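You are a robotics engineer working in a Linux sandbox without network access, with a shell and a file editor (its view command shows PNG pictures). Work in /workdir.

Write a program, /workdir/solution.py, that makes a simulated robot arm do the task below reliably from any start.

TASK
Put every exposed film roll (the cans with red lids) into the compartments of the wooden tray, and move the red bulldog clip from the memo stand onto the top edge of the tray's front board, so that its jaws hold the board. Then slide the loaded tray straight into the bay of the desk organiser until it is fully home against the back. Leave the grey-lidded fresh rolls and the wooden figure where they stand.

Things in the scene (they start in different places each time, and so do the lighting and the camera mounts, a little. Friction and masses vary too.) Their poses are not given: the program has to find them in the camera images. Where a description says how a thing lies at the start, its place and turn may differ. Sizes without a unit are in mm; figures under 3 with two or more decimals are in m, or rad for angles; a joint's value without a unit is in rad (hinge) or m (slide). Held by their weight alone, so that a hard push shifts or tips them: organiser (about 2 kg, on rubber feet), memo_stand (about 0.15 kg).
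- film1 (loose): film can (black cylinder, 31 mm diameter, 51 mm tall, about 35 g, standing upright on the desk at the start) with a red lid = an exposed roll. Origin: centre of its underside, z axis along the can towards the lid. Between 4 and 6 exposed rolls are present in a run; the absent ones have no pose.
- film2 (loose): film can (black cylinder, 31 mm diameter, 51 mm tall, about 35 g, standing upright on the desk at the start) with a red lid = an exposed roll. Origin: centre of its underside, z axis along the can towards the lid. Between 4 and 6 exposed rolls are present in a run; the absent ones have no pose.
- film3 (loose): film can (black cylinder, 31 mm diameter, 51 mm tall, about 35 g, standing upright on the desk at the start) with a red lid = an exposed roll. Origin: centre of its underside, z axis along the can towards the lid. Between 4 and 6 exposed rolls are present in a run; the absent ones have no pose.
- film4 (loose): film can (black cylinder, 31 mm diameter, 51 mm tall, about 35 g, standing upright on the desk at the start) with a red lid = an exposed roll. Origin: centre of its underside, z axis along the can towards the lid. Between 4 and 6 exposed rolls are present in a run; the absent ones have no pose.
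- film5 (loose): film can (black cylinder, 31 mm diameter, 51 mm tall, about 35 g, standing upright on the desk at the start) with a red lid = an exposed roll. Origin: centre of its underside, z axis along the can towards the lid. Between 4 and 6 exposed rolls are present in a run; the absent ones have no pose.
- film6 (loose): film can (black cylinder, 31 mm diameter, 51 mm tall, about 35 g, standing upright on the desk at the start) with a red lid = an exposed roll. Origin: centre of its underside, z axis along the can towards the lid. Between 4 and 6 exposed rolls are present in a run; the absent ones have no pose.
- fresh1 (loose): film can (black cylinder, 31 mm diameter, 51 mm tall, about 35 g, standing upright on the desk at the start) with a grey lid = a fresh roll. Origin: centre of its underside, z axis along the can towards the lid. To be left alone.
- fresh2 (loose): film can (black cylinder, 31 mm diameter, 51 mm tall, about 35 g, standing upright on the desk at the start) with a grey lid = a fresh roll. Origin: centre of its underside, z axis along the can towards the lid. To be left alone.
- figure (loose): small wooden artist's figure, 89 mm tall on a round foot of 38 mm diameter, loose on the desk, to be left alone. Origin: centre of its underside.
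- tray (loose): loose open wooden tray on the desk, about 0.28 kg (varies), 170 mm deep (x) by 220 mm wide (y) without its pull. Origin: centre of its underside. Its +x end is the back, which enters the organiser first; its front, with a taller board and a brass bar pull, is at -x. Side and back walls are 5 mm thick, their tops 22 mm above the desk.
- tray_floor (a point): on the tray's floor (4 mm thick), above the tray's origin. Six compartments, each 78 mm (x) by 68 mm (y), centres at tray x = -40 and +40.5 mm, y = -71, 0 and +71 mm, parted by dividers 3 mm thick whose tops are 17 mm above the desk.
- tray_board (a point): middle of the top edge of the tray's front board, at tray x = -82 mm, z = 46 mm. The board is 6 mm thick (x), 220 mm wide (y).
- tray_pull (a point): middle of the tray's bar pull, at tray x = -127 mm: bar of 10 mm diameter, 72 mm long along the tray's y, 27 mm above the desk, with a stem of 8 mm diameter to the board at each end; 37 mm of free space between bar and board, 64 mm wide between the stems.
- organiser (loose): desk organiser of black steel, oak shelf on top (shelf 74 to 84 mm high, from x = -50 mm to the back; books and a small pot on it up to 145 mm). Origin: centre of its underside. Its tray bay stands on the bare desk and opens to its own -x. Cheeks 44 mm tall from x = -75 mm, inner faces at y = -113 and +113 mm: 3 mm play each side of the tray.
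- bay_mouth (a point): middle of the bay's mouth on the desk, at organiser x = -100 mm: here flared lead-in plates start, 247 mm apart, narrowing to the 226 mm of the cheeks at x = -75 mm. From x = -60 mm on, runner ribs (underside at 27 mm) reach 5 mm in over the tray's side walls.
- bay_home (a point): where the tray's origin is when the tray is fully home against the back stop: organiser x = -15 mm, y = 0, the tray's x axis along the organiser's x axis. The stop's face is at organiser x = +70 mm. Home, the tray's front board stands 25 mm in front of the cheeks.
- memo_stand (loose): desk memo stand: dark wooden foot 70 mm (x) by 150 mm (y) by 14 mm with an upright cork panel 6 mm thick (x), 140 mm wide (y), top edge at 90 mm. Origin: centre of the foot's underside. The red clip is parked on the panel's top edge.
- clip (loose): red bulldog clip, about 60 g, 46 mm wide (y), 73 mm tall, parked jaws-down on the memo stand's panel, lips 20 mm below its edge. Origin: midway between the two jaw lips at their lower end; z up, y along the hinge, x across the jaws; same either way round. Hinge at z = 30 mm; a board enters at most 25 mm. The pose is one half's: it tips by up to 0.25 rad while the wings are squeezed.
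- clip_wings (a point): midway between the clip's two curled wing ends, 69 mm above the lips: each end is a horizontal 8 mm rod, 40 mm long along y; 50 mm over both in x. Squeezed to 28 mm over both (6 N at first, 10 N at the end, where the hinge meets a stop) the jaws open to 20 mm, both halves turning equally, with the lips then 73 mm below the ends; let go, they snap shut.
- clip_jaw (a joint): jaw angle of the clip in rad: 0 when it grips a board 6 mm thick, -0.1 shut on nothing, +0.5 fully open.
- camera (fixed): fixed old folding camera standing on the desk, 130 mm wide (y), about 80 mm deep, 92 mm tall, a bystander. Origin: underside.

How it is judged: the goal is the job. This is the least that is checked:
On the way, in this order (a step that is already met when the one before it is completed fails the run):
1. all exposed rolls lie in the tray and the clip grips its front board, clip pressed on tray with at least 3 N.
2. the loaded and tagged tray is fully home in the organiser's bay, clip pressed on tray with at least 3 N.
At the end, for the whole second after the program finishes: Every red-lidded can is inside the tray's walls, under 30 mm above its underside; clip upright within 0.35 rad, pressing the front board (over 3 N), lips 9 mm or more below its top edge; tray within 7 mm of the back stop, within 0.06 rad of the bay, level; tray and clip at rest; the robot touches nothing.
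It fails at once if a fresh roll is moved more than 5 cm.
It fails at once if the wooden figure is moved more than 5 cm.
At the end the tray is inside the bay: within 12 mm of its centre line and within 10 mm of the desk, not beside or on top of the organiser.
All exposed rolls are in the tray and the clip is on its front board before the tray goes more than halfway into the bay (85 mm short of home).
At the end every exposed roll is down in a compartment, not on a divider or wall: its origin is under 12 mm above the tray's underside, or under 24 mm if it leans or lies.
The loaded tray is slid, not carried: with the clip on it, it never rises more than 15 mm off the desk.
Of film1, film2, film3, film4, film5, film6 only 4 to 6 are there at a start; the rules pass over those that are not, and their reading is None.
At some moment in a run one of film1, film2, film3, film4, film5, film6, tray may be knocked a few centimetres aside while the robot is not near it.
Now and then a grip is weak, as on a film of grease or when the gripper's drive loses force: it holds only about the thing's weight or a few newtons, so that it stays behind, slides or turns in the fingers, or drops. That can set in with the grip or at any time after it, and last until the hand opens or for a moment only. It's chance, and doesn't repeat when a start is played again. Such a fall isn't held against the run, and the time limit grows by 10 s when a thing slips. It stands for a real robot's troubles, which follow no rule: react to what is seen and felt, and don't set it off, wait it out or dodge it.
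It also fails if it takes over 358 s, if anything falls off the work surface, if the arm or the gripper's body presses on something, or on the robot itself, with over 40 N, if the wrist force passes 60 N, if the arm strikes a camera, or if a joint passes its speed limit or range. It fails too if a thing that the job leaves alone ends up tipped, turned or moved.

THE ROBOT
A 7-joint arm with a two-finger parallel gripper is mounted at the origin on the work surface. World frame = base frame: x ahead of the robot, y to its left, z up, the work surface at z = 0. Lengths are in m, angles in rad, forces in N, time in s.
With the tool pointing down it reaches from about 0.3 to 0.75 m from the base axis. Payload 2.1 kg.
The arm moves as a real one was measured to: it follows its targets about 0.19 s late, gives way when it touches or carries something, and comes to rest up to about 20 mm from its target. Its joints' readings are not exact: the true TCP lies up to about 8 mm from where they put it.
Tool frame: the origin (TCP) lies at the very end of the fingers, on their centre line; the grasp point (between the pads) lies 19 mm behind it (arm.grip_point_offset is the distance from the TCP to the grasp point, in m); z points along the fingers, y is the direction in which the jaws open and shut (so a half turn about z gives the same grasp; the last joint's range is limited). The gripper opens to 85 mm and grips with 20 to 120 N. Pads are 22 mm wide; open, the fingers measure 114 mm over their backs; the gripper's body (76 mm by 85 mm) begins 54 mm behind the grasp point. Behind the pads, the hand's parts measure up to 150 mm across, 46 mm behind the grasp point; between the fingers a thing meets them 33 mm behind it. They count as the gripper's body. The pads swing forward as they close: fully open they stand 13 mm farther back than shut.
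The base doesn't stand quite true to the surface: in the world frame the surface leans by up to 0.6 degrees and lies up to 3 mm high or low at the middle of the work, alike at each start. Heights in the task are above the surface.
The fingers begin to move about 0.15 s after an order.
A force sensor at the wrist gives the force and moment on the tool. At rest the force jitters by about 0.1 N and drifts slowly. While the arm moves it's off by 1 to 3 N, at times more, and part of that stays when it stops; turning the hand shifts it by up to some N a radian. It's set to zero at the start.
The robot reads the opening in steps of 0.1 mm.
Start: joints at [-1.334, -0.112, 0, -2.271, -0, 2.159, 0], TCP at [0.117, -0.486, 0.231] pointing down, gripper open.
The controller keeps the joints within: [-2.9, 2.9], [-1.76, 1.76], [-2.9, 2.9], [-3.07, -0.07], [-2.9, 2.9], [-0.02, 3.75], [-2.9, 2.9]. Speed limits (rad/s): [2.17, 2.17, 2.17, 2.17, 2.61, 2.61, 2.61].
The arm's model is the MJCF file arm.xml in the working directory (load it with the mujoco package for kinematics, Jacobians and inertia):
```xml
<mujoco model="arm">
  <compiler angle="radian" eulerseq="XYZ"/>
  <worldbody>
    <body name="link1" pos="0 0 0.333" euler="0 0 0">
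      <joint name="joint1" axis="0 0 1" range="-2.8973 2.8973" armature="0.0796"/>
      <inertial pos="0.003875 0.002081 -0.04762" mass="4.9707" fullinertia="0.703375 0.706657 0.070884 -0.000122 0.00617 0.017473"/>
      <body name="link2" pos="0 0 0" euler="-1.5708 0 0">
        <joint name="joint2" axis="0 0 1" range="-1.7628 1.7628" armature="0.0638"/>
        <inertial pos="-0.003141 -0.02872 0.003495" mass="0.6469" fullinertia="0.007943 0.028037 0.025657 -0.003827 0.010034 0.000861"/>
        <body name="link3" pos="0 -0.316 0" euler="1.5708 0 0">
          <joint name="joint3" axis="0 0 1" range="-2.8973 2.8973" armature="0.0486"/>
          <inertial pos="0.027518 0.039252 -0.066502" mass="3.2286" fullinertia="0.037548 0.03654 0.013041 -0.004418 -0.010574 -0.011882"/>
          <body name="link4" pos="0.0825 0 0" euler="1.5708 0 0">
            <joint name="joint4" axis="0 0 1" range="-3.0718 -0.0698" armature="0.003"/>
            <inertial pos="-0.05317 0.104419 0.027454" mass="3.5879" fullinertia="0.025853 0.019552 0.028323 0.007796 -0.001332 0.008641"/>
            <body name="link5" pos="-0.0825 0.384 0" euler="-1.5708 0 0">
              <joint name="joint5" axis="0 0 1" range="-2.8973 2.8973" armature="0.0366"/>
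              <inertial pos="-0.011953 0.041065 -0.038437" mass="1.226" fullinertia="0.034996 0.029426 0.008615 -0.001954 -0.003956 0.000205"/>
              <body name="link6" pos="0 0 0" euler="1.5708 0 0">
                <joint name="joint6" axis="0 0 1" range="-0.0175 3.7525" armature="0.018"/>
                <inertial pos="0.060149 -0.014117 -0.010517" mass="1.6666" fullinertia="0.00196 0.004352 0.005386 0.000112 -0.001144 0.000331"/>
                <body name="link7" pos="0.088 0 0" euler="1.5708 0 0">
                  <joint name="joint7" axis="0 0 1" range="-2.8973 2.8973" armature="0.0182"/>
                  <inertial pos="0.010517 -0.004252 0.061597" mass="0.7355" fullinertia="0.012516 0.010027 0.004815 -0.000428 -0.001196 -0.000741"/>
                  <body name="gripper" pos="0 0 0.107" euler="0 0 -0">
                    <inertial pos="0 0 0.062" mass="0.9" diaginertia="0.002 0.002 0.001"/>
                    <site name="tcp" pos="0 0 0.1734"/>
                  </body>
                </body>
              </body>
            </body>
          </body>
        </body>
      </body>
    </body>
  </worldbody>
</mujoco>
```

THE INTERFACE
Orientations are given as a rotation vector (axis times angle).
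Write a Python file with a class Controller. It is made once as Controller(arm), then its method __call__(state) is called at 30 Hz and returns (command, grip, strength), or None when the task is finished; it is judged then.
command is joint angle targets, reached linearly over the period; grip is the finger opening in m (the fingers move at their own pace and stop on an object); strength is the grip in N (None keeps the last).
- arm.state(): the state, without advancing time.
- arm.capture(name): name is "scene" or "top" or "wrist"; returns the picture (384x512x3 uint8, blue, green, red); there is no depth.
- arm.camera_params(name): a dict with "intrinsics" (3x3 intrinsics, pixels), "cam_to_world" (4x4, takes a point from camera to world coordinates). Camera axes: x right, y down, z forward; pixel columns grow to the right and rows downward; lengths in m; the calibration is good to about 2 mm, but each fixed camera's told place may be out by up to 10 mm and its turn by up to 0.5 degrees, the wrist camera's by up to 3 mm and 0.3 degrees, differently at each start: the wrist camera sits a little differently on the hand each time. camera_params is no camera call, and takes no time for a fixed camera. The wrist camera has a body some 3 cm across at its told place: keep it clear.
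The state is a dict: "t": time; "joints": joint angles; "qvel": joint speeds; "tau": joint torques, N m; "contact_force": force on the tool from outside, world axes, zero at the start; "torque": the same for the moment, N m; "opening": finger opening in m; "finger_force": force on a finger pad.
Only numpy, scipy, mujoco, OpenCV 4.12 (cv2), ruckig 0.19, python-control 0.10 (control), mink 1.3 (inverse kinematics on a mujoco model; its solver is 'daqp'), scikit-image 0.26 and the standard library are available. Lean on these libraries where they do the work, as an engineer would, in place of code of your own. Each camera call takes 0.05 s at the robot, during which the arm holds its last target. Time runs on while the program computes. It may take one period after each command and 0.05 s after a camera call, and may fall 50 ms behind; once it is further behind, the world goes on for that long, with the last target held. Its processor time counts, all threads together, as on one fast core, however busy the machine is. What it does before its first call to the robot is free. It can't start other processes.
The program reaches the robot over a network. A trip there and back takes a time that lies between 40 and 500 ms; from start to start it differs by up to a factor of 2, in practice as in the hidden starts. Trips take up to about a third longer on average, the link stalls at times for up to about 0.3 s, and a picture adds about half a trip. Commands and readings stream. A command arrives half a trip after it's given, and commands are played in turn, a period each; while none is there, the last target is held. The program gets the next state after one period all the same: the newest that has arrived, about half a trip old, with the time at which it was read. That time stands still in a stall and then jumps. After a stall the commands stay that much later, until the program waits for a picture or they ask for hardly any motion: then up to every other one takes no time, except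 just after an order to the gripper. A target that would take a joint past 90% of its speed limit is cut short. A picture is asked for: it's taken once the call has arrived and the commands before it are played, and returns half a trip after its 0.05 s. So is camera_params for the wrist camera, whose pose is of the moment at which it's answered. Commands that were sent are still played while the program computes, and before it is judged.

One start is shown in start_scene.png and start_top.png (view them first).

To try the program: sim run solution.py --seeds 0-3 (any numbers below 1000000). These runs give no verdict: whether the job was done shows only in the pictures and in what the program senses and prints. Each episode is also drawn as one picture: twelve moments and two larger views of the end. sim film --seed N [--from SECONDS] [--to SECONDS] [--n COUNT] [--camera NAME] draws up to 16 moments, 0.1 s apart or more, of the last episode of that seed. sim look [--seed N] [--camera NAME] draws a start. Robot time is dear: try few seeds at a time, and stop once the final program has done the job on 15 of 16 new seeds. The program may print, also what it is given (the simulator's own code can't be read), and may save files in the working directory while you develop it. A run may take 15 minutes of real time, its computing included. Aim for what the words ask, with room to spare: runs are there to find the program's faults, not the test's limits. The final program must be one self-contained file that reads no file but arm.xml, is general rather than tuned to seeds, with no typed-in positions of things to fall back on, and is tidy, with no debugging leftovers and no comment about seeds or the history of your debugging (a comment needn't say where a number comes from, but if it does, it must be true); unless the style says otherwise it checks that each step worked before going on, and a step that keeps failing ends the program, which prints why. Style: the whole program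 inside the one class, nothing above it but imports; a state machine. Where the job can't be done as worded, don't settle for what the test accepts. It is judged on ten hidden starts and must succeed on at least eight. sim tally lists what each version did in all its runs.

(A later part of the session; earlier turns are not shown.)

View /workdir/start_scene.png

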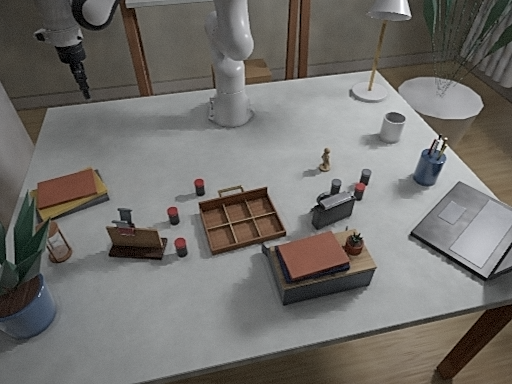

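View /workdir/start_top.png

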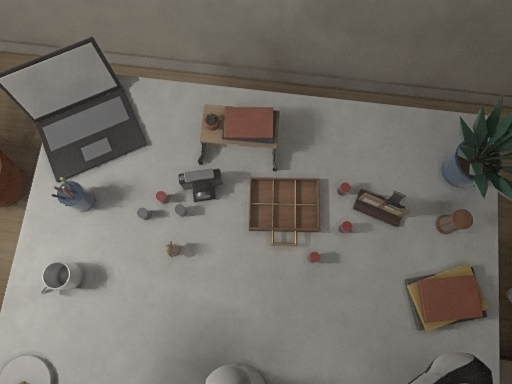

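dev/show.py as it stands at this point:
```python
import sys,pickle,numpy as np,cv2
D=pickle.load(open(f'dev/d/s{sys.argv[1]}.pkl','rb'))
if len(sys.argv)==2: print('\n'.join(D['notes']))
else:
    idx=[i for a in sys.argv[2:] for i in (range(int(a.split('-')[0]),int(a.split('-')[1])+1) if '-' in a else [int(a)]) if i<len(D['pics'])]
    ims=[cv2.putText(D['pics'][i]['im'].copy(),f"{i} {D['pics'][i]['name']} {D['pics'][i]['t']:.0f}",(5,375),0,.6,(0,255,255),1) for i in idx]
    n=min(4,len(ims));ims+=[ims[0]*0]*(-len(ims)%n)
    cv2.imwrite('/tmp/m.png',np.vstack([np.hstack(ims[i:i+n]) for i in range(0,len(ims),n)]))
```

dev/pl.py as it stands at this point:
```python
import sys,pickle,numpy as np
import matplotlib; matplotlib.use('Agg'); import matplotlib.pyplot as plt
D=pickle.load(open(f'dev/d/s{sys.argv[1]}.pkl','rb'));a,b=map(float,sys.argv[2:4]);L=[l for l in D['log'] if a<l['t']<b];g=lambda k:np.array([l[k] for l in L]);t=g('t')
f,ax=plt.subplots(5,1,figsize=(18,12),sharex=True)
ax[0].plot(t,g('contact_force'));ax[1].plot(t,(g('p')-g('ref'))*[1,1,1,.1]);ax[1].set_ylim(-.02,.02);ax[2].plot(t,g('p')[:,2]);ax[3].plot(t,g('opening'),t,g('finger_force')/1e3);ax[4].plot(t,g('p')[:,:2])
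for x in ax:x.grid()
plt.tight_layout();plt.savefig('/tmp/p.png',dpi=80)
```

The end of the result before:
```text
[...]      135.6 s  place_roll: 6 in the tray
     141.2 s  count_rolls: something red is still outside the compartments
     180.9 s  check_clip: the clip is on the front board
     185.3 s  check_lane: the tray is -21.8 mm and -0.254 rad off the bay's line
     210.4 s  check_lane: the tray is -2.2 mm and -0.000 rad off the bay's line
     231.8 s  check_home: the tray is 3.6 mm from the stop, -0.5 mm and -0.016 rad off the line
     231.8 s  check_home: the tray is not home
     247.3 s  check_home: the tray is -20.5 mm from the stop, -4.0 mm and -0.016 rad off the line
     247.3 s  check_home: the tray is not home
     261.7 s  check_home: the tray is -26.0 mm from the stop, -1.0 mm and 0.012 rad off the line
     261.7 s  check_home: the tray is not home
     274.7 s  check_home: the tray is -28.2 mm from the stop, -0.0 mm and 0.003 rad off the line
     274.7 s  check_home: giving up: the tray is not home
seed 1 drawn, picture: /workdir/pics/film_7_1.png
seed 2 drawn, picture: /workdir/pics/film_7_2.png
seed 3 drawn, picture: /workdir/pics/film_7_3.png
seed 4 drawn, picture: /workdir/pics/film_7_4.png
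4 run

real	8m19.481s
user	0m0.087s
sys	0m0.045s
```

```bash
cd /workdir; for s in 2 3 4; do python dev/show.py $s | grep -E "push_home|check_home|organiser|clip|line_up|^ |count" | grep -v "rolls \[" | cut -c1-220; done;  python dev/pl.py 3 186 235; python dev/show.py 3 35-46
```

View /tmp/m.png

View /tmp/p.png

```text
7.1 [3] survey organiser [ 0.7839 -0.029   0.0011 -0.1034]
8.3 [4] survey organiser [ 7.838e-01 -2.910e-02  6.000e-04 -1.034e-01]
122.3 [27] count_rolls tray [ 0.5443  0.0391  0.0056 -0.4532]
125.3 [28] pick_clip stand [ 0.6352 -0.3253 -0.0008 -0.128 ]
125.3 [28] pick_clip clip [ 0.6334 -0.3311  0.0892 -0.128 ] (array([-0.001 , -0.006 ,  0.0025]), np.float32(0.7012879), np.float32(0.988458), np.float32(0.15394063))
127.3 [29] pick_clip clip [ 0.6357 -0.3329  0.0892 -0.128 ] (array([ 0.0025, -0.0015, -0.005 ]), np.float32(0.7188587), np.float32(1.0), np.float32(0.25918508))
130.9 [29] pick_clip feel False [-0.0005  0.0005  0.0012 -0.0014]
133.5 [29] pick_clip grip (0.0, 40.0, 0.04) 0.0273 39.0
138.2 [30] place_clip tray [ 0.5427  0.0347  0.0048 -0.4515]
139.7 [31] place_clip tray [ 0.5427  0.0362  0.0051 -0.4441]
145.0 [31] place_clip feel True [ 0.0002 -0.0003  0.0163  0.0013]
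147.1 [31] place_clip grip (0.066,) 0.066 0.0
149.5 [32] check_clip tray [ 0.5431  0.0361  0.0044 -0.4379]
149.5 [32] check_clip clip [ 0.4359  0.0041  0.0504 -0.4379] (array([-0.0015, -0.0745, -0.0025]), np.float32(0.61912423), np.float32(1.0), np.float32(0.2183066))
152.7 [33] check_lane organiser [ 7.837e-01 -2.890e-02  6.000e-04 -9.530e-02]
161.2 [37] line_up tray [ 0.5447  0.0389  0.0045 -0.4433]
161.2 [37] line_up plan [[-0.2444  0.0448  0.0039 -0.3481]
 [-0.2444  0.0448  0.     -0.174 ]
 [-0.2444  0.0448  0.      0.    ]
 [-0.222   0.      0.      0.    ]]
167.4 [37] line_up feel False [-0.0007  0.0005  0.0005  0.0021]
168.2 [37] line_up grip (0.0, 80.0, None) 0.0071 78.1
169.6 [37] line_up feel False [ 0.0019  0.0008  0.0026 -0.008 ]
171.0 [37] line_up feel False [ 0.0021  0.0006  0.0025 -0.008 ]
172.7 [37] line_up feel False [0.0006 0.0012 0.0024 0.0006]
175.7 [37] line_up grip (0.03,) 0.03 0.0
180.4 [38] check_lane organiser [ 7.838e-01 -2.920e-02  7.000e-04 -1.027e-01]
188.3 [39] push_home feel False [-0.0006 -0.0001  0.0005  0.0003]
189.1 [39] push_home grip (0.0, 80.0, None) 0.007 78.2
189.8 [39] push_home feel False [-0.0094  0.0004  0.0027  0.0033]
192.4 [39] push_home feel False [-0.0066  0.0015  0.0025 -0.0038]
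195.3 [39] push_home feel False [-0.009   0.0017  0.0023 -0.004 ]
197.8 [39] push_home feel True [-0.0409  0.004   0.0023 -0.0021]
199.1 [39] push_home grip (0.03,) 0.03 0.0
203.7 [40] check_home organiser [ 7.852e-01 -2.910e-02  7.000e-04 -9.830e-02]
203.7 [40] check_home tray front [ 0.7645 -0.0262  0.0043 -0.0739]
210.3 [40] push_home feel False [-0.0009 -0.      0.0012  0.0005]
211.1 [40] push_home grip (0.0, 80.0, None) 0.007 78.3
214.2 [40] push_home feel False [-0.0254  0.0008  0.0033  0.0025]
215.4 [40] push_home grip (0.03,) 0.03 0.0
220.2 [41] check_home organiser [ 7.83e-01 -2.79e-02 -5.00e-04 -9.00e-02]
220.2 [41] check_home tray front [ 0.7793 -0.0296  0.0029 -0.1161]
226.4 [41] push_home feel False [-0.0004  0.      0.0009  0.0022]
227.1 [41] push_home grip (0.0, 80.0, None) 0.0071 78.2
228.8 [41] push_home feel False [-0.0194  0.0027  0.0033 -0.0091]
230.0 [41] push_home grip (0.03,) 0.03 0.0
234.6 [42] check_home organiser [ 0.7814 -0.0279 -0.0008 -0.1201]
234.6 [42] check_home tray front [ 0.7803 -0.0296  0.0033 -0.1096]
240.7 [42] push_home feel False [-0.0006 -0.0001  0.0009  0.0016]
241.4 [42] push_home grip (0.0, 80.0, None) 0.0071 78.2
242.9 [42] push_home feel False [-0.0177 -0.0008  0.0032  0.0054]
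244.1 [42] push_home grip (0.03,) 0.03 0.0
248.7 [43] check_home organiser [ 0.7802 -0.0275 -0.0012 -0.1113]
248.7 [43] check_home tray front [ 0.7808 -0.0298  0.0026 -0.1124]
7.2 [3] survey organiser [ 0.768   0.0071  0.0018 -0.0017]
8.6 [4] survey organiser [ 0.7677  0.0071  0.0016 -0.0068]
122.4 [27] count_rolls tray [0.5259 0.0481 0.0065 0.0154]
125.3 [28] pick_clip stand [ 0.5969 -0.3396  0.0008 -0.0124]
125.3 [28] pick_clip clip [ 0.5961 -0.3276  0.0908 -0.0124] (array([-0.001,  0.012,  0.005]), np.float32(0.6344715), np.float32(1.0), np.float32(0.14128052))
127.5 [29] pick_clip clip [ 0.5956 -0.3261  0.0908 -0.0124] (array([-0.0005,  0.0015,  0.005 ]), np.float32(0.6886742), np.float32(1.0), np.float32(0.16347978))
131.1 [29] pick_clip feel False [-0.0011 -0.      0.0013 -0.0009]
135.1 [29] pick_clip grip (0.0, 40.0, 0.04) 0.0274 39.0
139.7 [30] place_clip tray [0.5286 0.0467 0.0009 0.0251]
141.2 [31] place_clip tray [0.5281 0.0484 0.0028 0.0183]
146.8 [31] place_clip feel True [-0.0002 -0.0004  0.0197  0.0003]
148.8 [31] place_clip grip (0.066,) 0.066 0.0
151.0 [32] check_clip tray [5.291e-01 4.770e-02 4.000e-04 2.640e-02]
151.0 [32] check_clip clip [ 0.4451 -0.0321  0.0464  0.0264] (array([-0.004 , -0.0775,  0.    ]), np.float32(0.6788562), np.float32(1.0), np.float32(0.15309517))
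154.0 [33] check_lane organiser [ 0.7675  0.007   0.0018 -0.0041]
162.4 [37] line_up tray [0.5264 0.0499 0.0055 0.0231]
162.4 [37] line_up plan [[-0.2412  0.0419  0.0037  0.0272]
 [-0.2412  0.0209  0.      0.    ]
 [-0.222  -0.      0.      0.    ]]
168.9 [37] line_up feel False [0.0001 0.0003 0.0001 0.0013]
169.7 [37] line_up grip (0.0, 80.0, None) 0.007 78.1
170.9 [37] line_up feel False [0.0023 0.002  0.0023 0.0048]
172.1 [37] line_up feel False [0.0005 0.001  0.0022 0.0011]
175.0 [37] line_up grip (0.03,) 0.03 0.0
179.6 [38] check_lane organiser [ 7.677e-01  7.100e-03  1.700e-03 -1.000e-04]
188.1 [39] push_home feel False [-0.0003 -0.0001  0.0005  0.0008]
188.9 [39] push_home grip (0.0, 80.0, None) 0.007 78.2
189.7 [39] push_home feel False [-0.0134  0.0007  0.0028  0.0019]
192.2 [39] push_home feel False [-0.0096  0.0009  0.0025 -0.0001]
195.1 [39] push_home feel False [-0.0126  0.001   0.0023 -0.0026]
197.8 [39] push_home feel True [-0.0394  0.0006  0.0023 -0.0028]
199.1 [39] push_home grip (0.03,) 0.03 0.0
203.7 [40] check_home organiser [ 0.7672  0.0071  0.0017 -0.002 ]
203.7 [40] check_home tray front [0.7466 0.0081 0.0043 0.0082]
210.4 [40] push_home feel False [-0.0011 -0.0002  0.0011  0.0007]
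211.2 [40] push_home grip (0.0, 80.0, None) 0.007 78.3
214.3 [40] push_home feel False [-0.0289 -0.0004  0.0035  0.0023]
215.6 [40] push_home grip (0.03,) 0.03 0.0
220.2 [41] check_home organiser [0.767  0.0075 0.0011 0.0127]
220.2 [41] check_home tray front [0.7614 0.0079 0.0043 0.0136]
226.2 [41] push_home feel False [-0.0008  0.0006  0.0009  0.0008]
227.0 [41] push_home grip (0.0, 80.0, None) 0.007 78.4
228.9 [41] push_home feel False [-0.0244  0.0003  0.0034  0.0012]
230.2 [41] push_home grip (0.03,) 0.03 0.0
234.8 [42] check_home organiser [0.7675 0.0075 0.001  0.0012]
234.8 [42] check_home tray front [0.7635 0.0079 0.004  0.0156]
240.8 [42] push_home feel False [-0.0011  0.0005  0.0005  0.0009]
241.6 [42] push_home grip (0.0, 80.0, None) 0.007 78.7
243.4 [42] push_home feel False [-0.0236 -0.0011 -0.0012  0.0011]
244.6 [42] push_home grip (0.03,) 0.03 0.0
249.3 [43] check_home organiser [ 7.677e-01  7.500e-03  7.000e-04 -2.100e-03]
249.3 [43] check_home tray front [0.7646 0.0081 0.0045 0.0156]
7.1 [3] survey organiser [ 0.7568 -0.0461 -0.0011 -0.0946]
8.5 [4] survey organiser [ 0.7564 -0.0457 -0.0013 -0.0951]
141.2 [30] count_rolls tray [ 0.5533 -0.0495  0.0028 -0.343 ]
152.1 [33] count_rolls tray [ 0.5534 -0.0495  0.0025 -0.3444]
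155.1 [34] pick_clip stand [ 6.888e-01  2.130e-01 -3.000e-04 -5.400e-02]
155.1 [34] pick_clip clip [ 0.6873  0.1936  0.0897 -0.054 ] (array([-0.0005, -0.0195,  0.0025]), np.float32(0.51933175), np.float32(0.9927809), np.float32(0.1550569))
157.2 [35] pick_clip clip [ 0.69    0.198   0.0897 -0.054 ] (array([0.0025, 0.0045, 0.0025]), np.float32(0.7204336), np.float32(1.0), np.float32(0.09245531))
160.7 [35] pick_clip feel False [-0.0012 -0.0005  0.0013  0.0012]
165.1 [35] pick_clip grip (0.0, 40.0, 0.04) 0.0274 39.2
169.2 [36] place_clip tray [ 0.5539 -0.049   0.0032 -0.34  ]
170.6 [37] place_clip tray [ 0.5543 -0.0484  0.0037 -0.3396]
176.7 [37] place_clip feel True [-0.0007  0.0005  0.0152 -0.002 ]
178.7 [37] place_clip grip (0.066,) 0.066 0.0
180.9 [38] check_clip tray [ 0.5538 -0.0484  0.0024 -0.3399]
180.9 [38] check_clip clip [ 0.5025  0.045   0.0484 -0.3399] (array([0.0025, 0.071 , 0.005 ]), np.float32(0.5396989), np.float32(1.0), np.float32(0.06181492))
183.5 [39] check_lane organiser [ 0.7561 -0.0457 -0.0012 -0.0897]
191.8 [43] line_up tray [ 0.5535 -0.0488  0.0021 -0.3412]
191.8 [43] line_up plan [[-0.2015 -0.0212  0.0033 -0.2515]
 [-0.2015 -0.      0.      0.    ]
 [-0.202   0.      0.      0.    ]]
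197.8 [43] line_up feel False [-0.0007  0.0004  0.0002 -0.0015]
198.6 [43] line_up grip (0.0, 80.0, None) 0.0072 78.1
200.3 [43] line_up feel False [ 0.0027 -0.0007  0.0024 -0.0095]
201.0 [43] line_up feel False [ 0.0032 -0.0007  0.0023 -0.0087]
204.0 [43] line_up grip (0.03,) 0.03 0.0
208.6 [44] check_lane organiser [ 0.7563 -0.046  -0.0012 -0.095 ]
216.5 [45] push_home feel False [-0.0007 -0.0003  0.0001 -0.0023]
217.2 [45] push_home grip (0.0, 80.0, None) 0.0072 78.0
217.6 [45] push_home feel False [-0.0066 -0.0016  0.0024 -0.0019]
220.2 [45] push_home feel False [-0.0066  0.0015  0.0021 -0.001 ]
223.1 [45] push_home feel False [-0.0162  0.0024  0.0019 -0.0011]
225.7 [45] push_home feel True [-0.039   0.0046  0.0019 -0.0011]
227.1 [45] push_home grip (0.03,) 0.03 0.0
231.8 [46] check_home organiser [ 0.76   -0.0463 -0.0016 -0.1002]
231.8 [46] check_home tray front [ 0.7415 -0.0449  0.0032 -0.116 ]
237.9 [46] push_home feel False [-0.0006 -0.0003 -0.0003 -0.0019]
238.6 [46] push_home grip (0.0, 80.0, None) 0.0071 78.2
241.5 [46] push_home feel False [-0.0222  0.0031  0.0019 -0.0019]
242.8 [46] push_home grip (0.03,) 0.03 0.0
247.3 [47] check_home organiser [ 0.758  -0.0457 -0.0024 -0.0913]
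247.3 [47] check_home tray front [ 0.7631 -0.0502 -0.0107 -0.1068]
254.1 [47] push_home feel True [-0.0017  0.0007  0.0074 -0.0003]
254.8 [47] push_home grip (0.0, 80.0, None) 0.0075 78.0
255.7 [47] push_home feel True [-0.0158 -0.0002  0.0099 -0.0073]
257.0 [47] push_home grip (0.03,) 0.03 0.0
261.7 [48] check_home organiser [ 0.7557 -0.0457 -0.0025 -0.0951]
261.7 [48] check_home tray front [ 0.7666 -0.0478 -0.0054 -0.0835]
267.5 [48] push_home feel True [-0.0013  0.0004  0.0035 -0.001 ]
268.2 [48] push_home grip (0.0, 80.0, None) 0.0075 78.1
268.8 [48] push_home feel False [-0.0113 -0.0013  0.006   0.0067]
270.1 [48] push_home grip (0.03,) 0.03 0.0
274.7 [49] check_home organiser [ 0.7554 -0.0451 -0.0039 -0.0842]
274.7 [49] check_home tray front [ 0.7685 -0.0462  0.0014 -0.0808]
```

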